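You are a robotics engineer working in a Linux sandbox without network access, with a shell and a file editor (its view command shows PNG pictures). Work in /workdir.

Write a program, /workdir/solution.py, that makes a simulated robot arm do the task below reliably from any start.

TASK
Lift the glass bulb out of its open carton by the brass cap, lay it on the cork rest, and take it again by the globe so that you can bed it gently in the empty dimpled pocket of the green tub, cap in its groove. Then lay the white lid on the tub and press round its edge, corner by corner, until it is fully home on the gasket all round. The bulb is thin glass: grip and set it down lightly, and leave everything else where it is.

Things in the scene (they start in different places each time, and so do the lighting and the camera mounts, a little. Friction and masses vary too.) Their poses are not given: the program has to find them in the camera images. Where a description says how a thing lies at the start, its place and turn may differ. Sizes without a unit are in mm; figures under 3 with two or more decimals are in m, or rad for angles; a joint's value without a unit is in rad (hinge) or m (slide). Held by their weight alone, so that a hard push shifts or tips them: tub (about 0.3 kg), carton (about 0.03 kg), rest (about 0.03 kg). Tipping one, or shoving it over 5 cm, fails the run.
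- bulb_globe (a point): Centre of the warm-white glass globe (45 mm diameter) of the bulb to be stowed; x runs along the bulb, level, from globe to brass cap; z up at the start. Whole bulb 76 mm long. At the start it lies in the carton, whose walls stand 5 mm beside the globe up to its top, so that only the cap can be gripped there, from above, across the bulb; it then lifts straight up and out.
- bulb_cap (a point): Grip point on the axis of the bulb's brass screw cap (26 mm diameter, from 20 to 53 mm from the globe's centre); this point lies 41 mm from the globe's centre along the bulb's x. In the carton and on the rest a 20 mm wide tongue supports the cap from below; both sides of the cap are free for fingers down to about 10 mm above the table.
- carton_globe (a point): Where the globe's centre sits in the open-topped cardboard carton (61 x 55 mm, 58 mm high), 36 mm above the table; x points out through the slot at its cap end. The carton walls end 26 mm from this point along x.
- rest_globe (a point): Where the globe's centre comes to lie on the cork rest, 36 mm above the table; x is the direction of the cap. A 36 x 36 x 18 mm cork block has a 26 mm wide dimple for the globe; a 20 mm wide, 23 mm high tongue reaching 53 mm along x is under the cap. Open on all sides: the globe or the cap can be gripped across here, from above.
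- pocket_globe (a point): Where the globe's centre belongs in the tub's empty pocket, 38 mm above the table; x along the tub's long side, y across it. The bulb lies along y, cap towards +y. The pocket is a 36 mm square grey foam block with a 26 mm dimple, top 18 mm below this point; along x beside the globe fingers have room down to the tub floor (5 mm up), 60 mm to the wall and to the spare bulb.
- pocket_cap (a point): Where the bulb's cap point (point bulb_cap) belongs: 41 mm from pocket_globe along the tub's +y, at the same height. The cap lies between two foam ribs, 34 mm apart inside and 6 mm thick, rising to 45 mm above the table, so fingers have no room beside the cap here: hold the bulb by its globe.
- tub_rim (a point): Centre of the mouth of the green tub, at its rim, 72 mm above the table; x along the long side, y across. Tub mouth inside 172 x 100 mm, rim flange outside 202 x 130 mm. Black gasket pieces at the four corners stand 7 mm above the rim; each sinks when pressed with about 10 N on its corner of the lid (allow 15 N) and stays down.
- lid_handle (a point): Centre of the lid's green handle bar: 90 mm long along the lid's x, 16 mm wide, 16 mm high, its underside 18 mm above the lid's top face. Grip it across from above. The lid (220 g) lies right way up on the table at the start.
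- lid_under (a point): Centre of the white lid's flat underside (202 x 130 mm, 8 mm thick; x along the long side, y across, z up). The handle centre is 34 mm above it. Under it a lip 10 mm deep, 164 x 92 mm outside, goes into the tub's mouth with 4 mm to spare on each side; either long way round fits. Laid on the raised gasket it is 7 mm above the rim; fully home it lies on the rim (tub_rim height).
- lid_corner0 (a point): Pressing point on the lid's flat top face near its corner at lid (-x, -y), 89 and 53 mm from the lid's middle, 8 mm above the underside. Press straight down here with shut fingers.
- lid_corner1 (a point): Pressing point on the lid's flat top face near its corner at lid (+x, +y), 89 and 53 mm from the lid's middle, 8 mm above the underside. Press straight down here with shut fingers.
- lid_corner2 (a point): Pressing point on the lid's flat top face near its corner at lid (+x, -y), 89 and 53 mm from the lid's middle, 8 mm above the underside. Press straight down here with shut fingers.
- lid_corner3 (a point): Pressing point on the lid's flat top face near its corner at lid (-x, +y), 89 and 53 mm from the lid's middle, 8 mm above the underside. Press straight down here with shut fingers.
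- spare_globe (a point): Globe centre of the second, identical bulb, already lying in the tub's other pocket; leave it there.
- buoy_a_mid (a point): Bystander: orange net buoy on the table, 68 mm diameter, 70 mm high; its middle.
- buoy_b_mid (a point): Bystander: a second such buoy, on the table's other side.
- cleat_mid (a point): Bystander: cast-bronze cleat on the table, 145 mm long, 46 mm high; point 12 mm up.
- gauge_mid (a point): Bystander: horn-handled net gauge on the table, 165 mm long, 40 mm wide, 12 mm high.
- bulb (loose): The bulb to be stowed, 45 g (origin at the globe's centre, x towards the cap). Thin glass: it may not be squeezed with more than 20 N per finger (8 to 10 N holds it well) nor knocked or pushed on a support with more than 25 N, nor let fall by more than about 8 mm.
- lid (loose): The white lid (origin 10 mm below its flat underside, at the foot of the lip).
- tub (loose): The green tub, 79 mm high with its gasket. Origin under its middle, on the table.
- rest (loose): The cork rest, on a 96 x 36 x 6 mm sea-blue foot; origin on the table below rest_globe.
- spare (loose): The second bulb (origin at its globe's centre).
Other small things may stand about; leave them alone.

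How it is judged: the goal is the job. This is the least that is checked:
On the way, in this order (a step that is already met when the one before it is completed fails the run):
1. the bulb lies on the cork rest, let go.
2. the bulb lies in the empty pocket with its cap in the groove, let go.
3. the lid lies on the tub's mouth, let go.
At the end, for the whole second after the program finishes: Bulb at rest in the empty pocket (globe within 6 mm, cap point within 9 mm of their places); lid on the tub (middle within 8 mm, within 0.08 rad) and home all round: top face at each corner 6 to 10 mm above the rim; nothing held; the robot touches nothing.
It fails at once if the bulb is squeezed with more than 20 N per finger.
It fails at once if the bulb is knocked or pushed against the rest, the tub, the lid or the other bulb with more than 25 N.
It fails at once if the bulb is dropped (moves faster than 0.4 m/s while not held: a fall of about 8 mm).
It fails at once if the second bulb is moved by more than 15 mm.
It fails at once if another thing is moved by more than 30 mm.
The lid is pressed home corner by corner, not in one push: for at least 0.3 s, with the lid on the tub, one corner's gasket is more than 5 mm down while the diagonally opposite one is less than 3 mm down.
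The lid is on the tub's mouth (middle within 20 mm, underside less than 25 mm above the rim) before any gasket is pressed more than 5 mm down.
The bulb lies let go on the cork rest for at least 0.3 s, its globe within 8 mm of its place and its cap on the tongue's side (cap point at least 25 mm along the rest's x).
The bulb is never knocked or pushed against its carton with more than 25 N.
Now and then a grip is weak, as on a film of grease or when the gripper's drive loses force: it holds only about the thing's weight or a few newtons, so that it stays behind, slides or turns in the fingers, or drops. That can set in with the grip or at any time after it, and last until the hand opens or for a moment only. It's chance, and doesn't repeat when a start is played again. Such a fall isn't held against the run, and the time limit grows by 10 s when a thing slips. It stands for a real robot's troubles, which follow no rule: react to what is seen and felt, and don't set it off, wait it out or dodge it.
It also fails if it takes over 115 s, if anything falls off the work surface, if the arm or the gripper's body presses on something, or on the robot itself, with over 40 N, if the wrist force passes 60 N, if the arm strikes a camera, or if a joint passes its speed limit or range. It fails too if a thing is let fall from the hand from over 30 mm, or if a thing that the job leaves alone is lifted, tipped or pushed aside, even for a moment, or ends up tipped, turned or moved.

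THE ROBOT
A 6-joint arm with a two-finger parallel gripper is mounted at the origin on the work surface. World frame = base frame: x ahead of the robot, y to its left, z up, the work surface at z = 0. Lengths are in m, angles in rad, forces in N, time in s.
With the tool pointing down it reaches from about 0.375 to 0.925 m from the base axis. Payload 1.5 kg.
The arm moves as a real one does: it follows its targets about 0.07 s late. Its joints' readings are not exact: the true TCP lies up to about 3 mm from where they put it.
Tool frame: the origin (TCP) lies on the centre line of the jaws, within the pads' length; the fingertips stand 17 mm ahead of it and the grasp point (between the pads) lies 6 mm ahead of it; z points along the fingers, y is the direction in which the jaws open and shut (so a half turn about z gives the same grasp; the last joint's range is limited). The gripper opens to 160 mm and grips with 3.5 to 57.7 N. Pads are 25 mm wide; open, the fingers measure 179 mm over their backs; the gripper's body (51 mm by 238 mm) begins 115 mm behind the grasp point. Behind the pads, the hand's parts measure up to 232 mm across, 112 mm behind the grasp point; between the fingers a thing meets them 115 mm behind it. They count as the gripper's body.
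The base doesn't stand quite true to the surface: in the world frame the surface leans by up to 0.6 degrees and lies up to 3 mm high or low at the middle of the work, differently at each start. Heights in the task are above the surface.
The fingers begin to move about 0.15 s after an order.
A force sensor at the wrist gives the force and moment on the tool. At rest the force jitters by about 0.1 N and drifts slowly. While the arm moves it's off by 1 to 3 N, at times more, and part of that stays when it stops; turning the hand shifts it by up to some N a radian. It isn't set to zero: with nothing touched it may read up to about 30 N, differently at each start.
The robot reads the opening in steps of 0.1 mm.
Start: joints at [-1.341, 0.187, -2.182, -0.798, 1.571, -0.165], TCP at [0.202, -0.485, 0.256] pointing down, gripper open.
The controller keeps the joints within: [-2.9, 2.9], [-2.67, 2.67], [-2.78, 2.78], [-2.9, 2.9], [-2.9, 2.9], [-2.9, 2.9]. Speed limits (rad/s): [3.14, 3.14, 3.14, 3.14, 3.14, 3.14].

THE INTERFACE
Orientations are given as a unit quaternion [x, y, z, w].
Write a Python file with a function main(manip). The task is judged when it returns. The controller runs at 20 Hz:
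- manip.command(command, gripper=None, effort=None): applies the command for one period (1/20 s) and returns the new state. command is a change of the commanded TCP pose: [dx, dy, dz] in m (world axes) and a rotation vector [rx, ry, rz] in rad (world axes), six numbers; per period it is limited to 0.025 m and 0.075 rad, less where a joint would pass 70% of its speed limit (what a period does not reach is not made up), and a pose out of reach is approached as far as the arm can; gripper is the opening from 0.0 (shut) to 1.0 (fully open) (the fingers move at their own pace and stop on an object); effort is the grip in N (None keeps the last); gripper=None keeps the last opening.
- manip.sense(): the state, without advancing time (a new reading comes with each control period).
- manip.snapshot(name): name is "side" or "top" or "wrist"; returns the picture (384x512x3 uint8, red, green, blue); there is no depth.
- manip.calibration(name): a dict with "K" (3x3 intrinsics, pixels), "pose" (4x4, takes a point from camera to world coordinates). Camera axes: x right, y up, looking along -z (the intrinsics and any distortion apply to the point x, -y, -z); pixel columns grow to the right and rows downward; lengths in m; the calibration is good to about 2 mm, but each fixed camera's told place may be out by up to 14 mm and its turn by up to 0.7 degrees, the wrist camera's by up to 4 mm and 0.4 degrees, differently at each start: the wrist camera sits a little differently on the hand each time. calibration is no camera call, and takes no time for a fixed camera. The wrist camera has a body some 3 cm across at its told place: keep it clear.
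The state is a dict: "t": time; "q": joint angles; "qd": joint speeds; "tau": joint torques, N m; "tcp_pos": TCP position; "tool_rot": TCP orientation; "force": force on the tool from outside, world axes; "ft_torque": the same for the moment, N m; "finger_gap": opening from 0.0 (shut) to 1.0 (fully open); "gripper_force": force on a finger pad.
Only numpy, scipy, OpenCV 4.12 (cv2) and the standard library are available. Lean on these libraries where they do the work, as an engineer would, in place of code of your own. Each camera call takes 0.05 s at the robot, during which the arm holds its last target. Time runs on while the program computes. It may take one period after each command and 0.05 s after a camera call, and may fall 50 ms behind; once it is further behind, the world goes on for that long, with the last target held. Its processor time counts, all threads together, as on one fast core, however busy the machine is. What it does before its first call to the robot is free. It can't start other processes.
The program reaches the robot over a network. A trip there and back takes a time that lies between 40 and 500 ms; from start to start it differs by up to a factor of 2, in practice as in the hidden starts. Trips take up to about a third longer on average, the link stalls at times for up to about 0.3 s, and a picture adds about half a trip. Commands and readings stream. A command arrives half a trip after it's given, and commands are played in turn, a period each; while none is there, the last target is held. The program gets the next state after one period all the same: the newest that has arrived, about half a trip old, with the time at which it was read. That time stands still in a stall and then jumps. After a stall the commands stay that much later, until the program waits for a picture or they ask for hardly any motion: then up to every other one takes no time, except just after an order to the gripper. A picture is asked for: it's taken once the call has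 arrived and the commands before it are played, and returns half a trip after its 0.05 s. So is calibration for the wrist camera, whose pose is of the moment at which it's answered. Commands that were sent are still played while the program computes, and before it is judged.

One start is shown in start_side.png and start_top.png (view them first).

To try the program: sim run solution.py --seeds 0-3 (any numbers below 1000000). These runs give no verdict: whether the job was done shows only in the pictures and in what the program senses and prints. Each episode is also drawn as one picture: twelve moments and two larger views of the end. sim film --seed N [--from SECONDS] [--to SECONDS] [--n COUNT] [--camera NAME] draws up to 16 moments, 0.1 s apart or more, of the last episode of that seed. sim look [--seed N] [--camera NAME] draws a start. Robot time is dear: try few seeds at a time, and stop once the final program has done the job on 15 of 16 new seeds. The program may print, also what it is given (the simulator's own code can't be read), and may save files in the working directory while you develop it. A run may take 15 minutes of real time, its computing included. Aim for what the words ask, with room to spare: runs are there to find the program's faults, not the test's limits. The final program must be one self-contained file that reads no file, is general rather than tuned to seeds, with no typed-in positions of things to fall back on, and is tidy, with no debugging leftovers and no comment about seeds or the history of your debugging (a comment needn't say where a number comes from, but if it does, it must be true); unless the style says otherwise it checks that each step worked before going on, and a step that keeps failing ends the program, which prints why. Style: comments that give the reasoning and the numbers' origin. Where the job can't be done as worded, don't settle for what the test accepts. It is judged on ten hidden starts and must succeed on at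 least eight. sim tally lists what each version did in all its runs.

View /workdir/start_side.png

View /workdir/start_top.png

```bash
cd /workdir; ls -la; sim --help; sim run --help; sim look --help; sim film --help; nproc; python3 -c "import cv2,scipy,numpy;print(cv2.__version__,scipy.__version__,numpy.__version__)"
```

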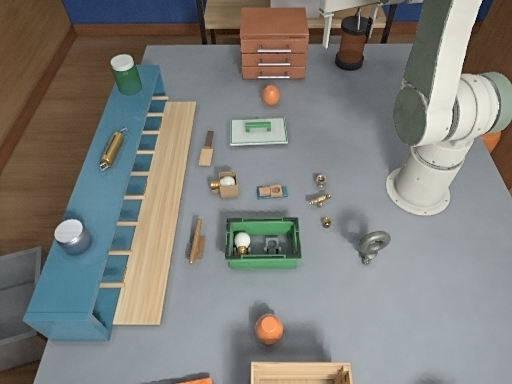

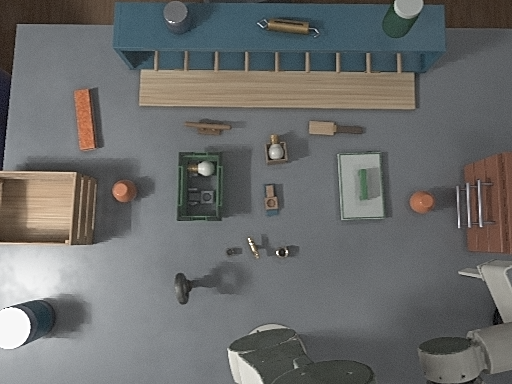

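```text
total 548
drwxr-xr-x  3 agent agent   4096 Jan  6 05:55 .
drwxr-xr-x 23 root  root    4096 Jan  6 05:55 ..
drwxr-xr-x  2 agent agent   4096 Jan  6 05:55 pics
-rw-r--r--  1 agent agent 255208 Jan  1  1970 start_side.png
-rw-r--r--  1 agent agent 289858 Jan  1  1970 start_top.png
usage: sim [-h] {run,look,film,tally} ...

positional arguments:
  {run,look,film,tally}

options:
  -h, --help            show this help message and exit
usage: sim run [-h] [--seeds SEEDS] [--film] program

positional arguments:
  program

options:
  -h, --help     show this help message and exit
  --seeds SEEDS
  --film
usage: sim look [-h] [--seed SEED] [--camera CAMERA]

options:
  -h, --help       show this help message and exit
  --seed SEED
  --camera CAMERA
usage: sim film [-h] [--seed SEED] [--from START] [--to STOP] [--n N]
                [--camera CAMERA]

options:
  -h, --help       show this help message and exit
  --seed SEED
  --from START
  --to STOP
  --n N
  --camera CAMERA
4
4.12.0 1.16.1 2.3.5
```

```bash
cd /workdir; for s in 1 2 3 4 5 6; do sim look --seed $s --camera top; done; sim look --seed 1 --camera wrist; sim look --seed 1; ls pics; sim tally
```

```text
picture: /workdir/pics/look_1.png
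picture: /workdir/pics/look_2.png
picture: /workdir/pics/look_3.png
picture: /workdir/pics/look_4.png
picture: /workdir/pics/look_5.png
picture: /workdir/pics/look_6.png
picture: /workdir/pics/look_7.png
picture: /workdir/pics/look_8.png
look_1.png
look_2.png
look_3.png
look_4.png
look_5.png
look_6.png
look_7.png
look_8.png
no runs yet
```

```bash
cd /workdir; python3 -c "
import cv2,numpy as np
im=[cv2.imread(f'pics/look_{i}.png') for i in range(1,9)]
print([i.shape for i in im])
im=[cv2.resize(i,(512,384)) for i in im]
cv2.imwrite('m.png',np.vstack([np.hstack(im[0:3]),np.hstack(im[3:6]),np.hstack(im[6:8]+[im[0]*0])]))
"
```

View /workdir/m.png

```text
[(384, 512, 3), (384, 512, 3), (384, 512, 3), (384, 512, 3), (384, 512, 3), (384, 512, 3), (384, 512, 3), (384, 512, 3)]
```

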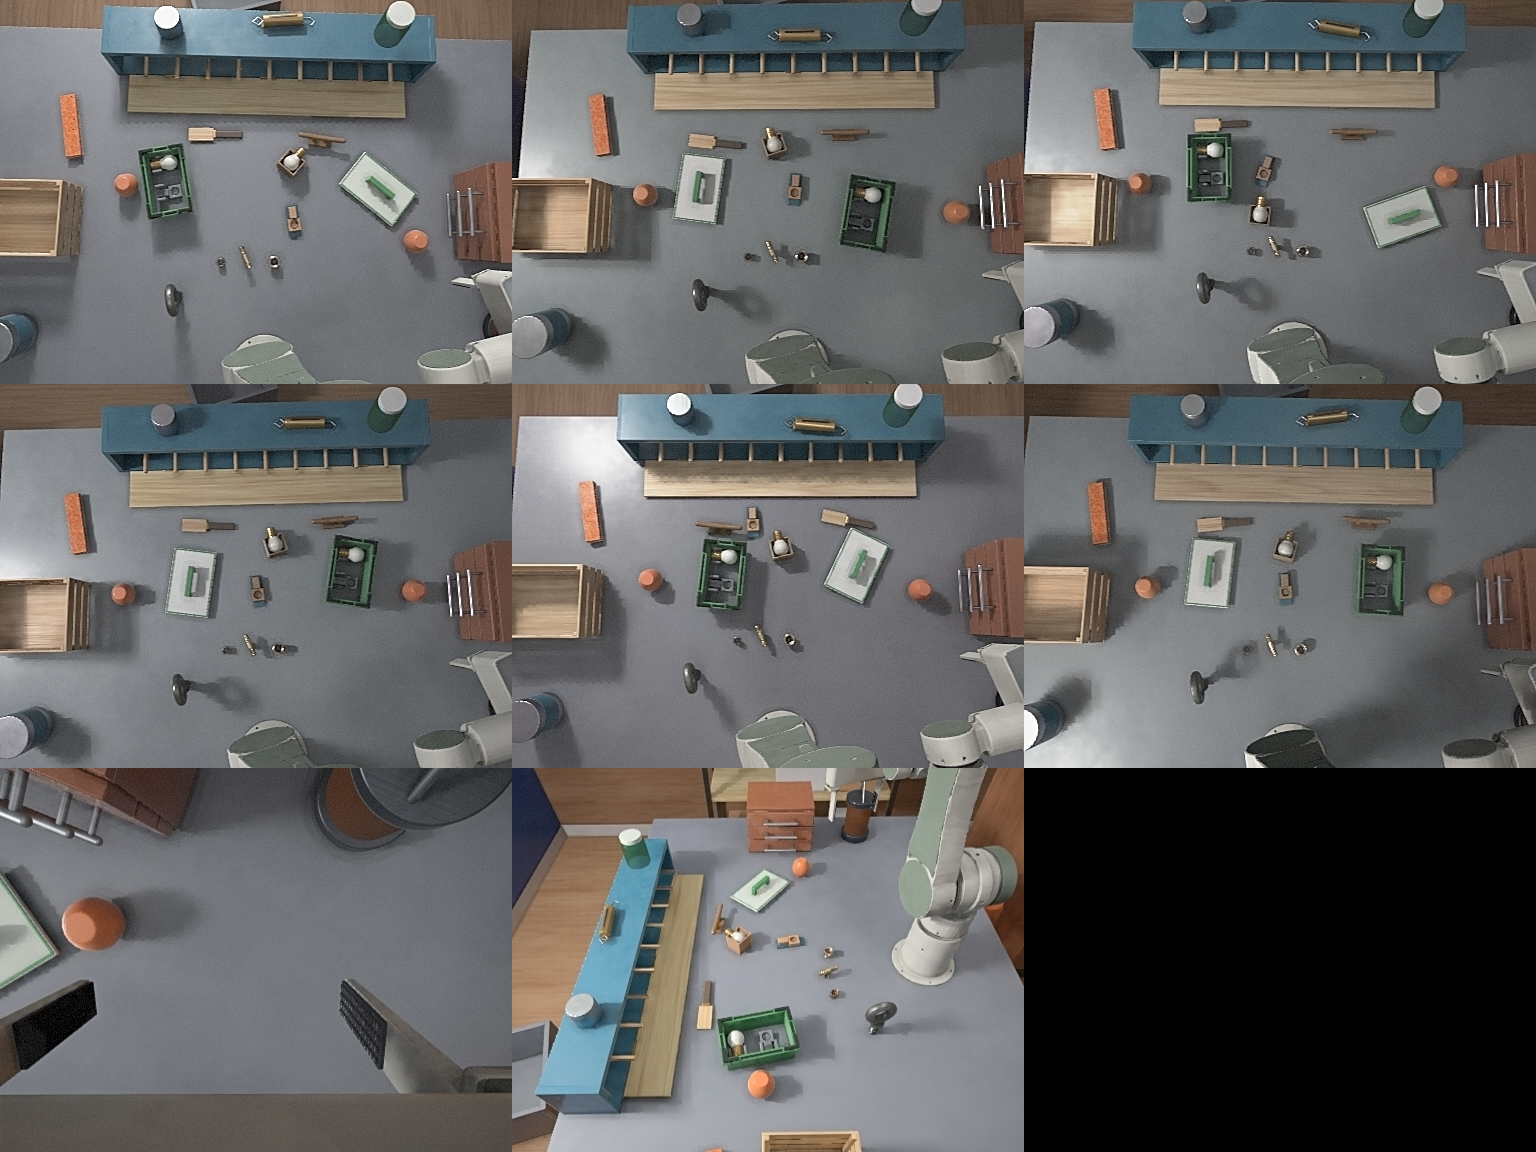

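```bash
cd /workdir; mkdir -p d; cat > e1.py <<'E'
import numpy as np, cv2, pickle, time
from scipy.spatial.transform import Rotation as R
np.set_printoptions(precision=4,suppress=True,linewidth=150)
def main(m):
    s=m.sense(); print(s)
    for n in ('side','top','wrist'):
        print(n,m.calibration(n))
    s=m.sense()
    T=np.eye(4);T[:3,:3]=R.from_quat(s['tool_rot']).as_matrix();T[:3,3]=s['tcp_pos']
    print(T); print(np.linalg.inv(T)@np.array(m.calibration('wrist')['pose']))
E
sim run e1.py --seeds 1; for s in 10 11 12 13 14 15 16 17 18 19 20 21; do sim look --seed $s --camera top; done >/dev/null; ls pics
python3 -c "
import cv2,numpy as np,glob
f=sorted(glob.glob('pics/look_*.png'),key=lambda s:int(s[10:-4]))[-12:]
im=[cv2.imread(i)[80:330,70:470] for i in f]
cv2.imwrite('m.png',np.vstack([np.hstack(im[i:i+4]) for i in (0,4,8)]))
"
```

View /workdir/m.png

```text
seed 1: ran (1.62 s)
  peaks (forces smoothed over 0.04 s; joint_speed as a share of its limit): {'wrist_N': 0.03, 'joint_speed': 0.0}
  printed:
    {'t': 0.0, 'q': array([-1.3413,  0.1925, -2.1816, -0.7919,  1.5708, -0.1652]), 'qd': array([-0.0004,  0.0006, -0.001 ,  0.0001,  0.0016,  0.0015]), 'tau': array([  0.246 , -31.7129,  21.54  ,  -4.9647,   0.0246,   0.0049]), 'tcp_pos': array([ 0.2014, -0.4827,  0.2515]), 'tool_rot': array([ 0.832 , -0.5547, -0.0041, -0.0039]), 'force': array([  1.9411, -11.896 ,  -5.4582]), 'ft_torque': array([0.0333, 0.0025, 0.0161]), 'gripper_force': 0.0, 'finger_gap': 1.0003250812703177}
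    side {'K': array([[378.6225,   0.    , 258.4033],
           [  0.    , 378.6225, 187.2801],
           [  0.    ,   0.    ,   1.    ]]), 'pose': array([[-0.9998, -0.0045,  0.0168,  0.5126],
           [ 0.0139, -0.7821,  0.623 ,  0.7472],
           [ 0.0103,  0.6232,  0.782 ,  0.974 ],
           [ 0.    ,  0.    ,  0.    ,  1.    ]])}
    top {'K': array([[399.9609,   0.    , 259.9194],
           [  0.    , 399.9609, 188.6023],
           [  0.    ,   0.    ,   1.    ]]), 'pose': array([[ 0.0147,  0.9918, -0.1267,  0.3621],
           [-0.9997,  0.0173,  0.0192,  0.0589],
           [ 0.0212,  0.1264,  0.9918,  1.1969],
           [ 0.    ,  0.    ,  0.    ,  1.    ]])}
    wrist {'K': array([[316.6427,   0.    , 254.4992],
           [  0.    , 316.6427, 190.3707],
           [  0.    ,   0.    ,   1.    ]]), 'pose': array([[-0.9229,  0.3756,  0.0852,  0.2069],
           [-0.3851, -0.8991, -0.2083, -0.5556],
           [-0.0016, -0.225 ,  0.9744,  0.4325],
           [ 0.    ,  0.    ,  0.    ,  1.    ]])}
    [[ 0.3845 -0.9231 -0.0026  0.2014]
     [-0.923  -0.3845  0.011  -0.4827]
     [-0.0112 -0.0018 -0.9999  0.2515]
     [ 0.      0.      0.      1.    ]]
    [[ 0.0006  0.9768  0.2141  0.0674]
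     [ 1.     -0.0005 -0.0003  0.0227]
     [-0.0002  0.2141 -0.9768 -0.1818]
     [ 0.      0.      0.      1.    ]]
1 run
look_1.png
look_10.png
look_11.png
look_12.png
look_13.png
look_14.png
look_15.png
look_16.png
look_17.png
look_18.png
look_19.png
look_2.png
look_20.png
look_3.png
look_4.png
look_5.png
look_6.png
look_7.png
look_8.png
look_9.png
```

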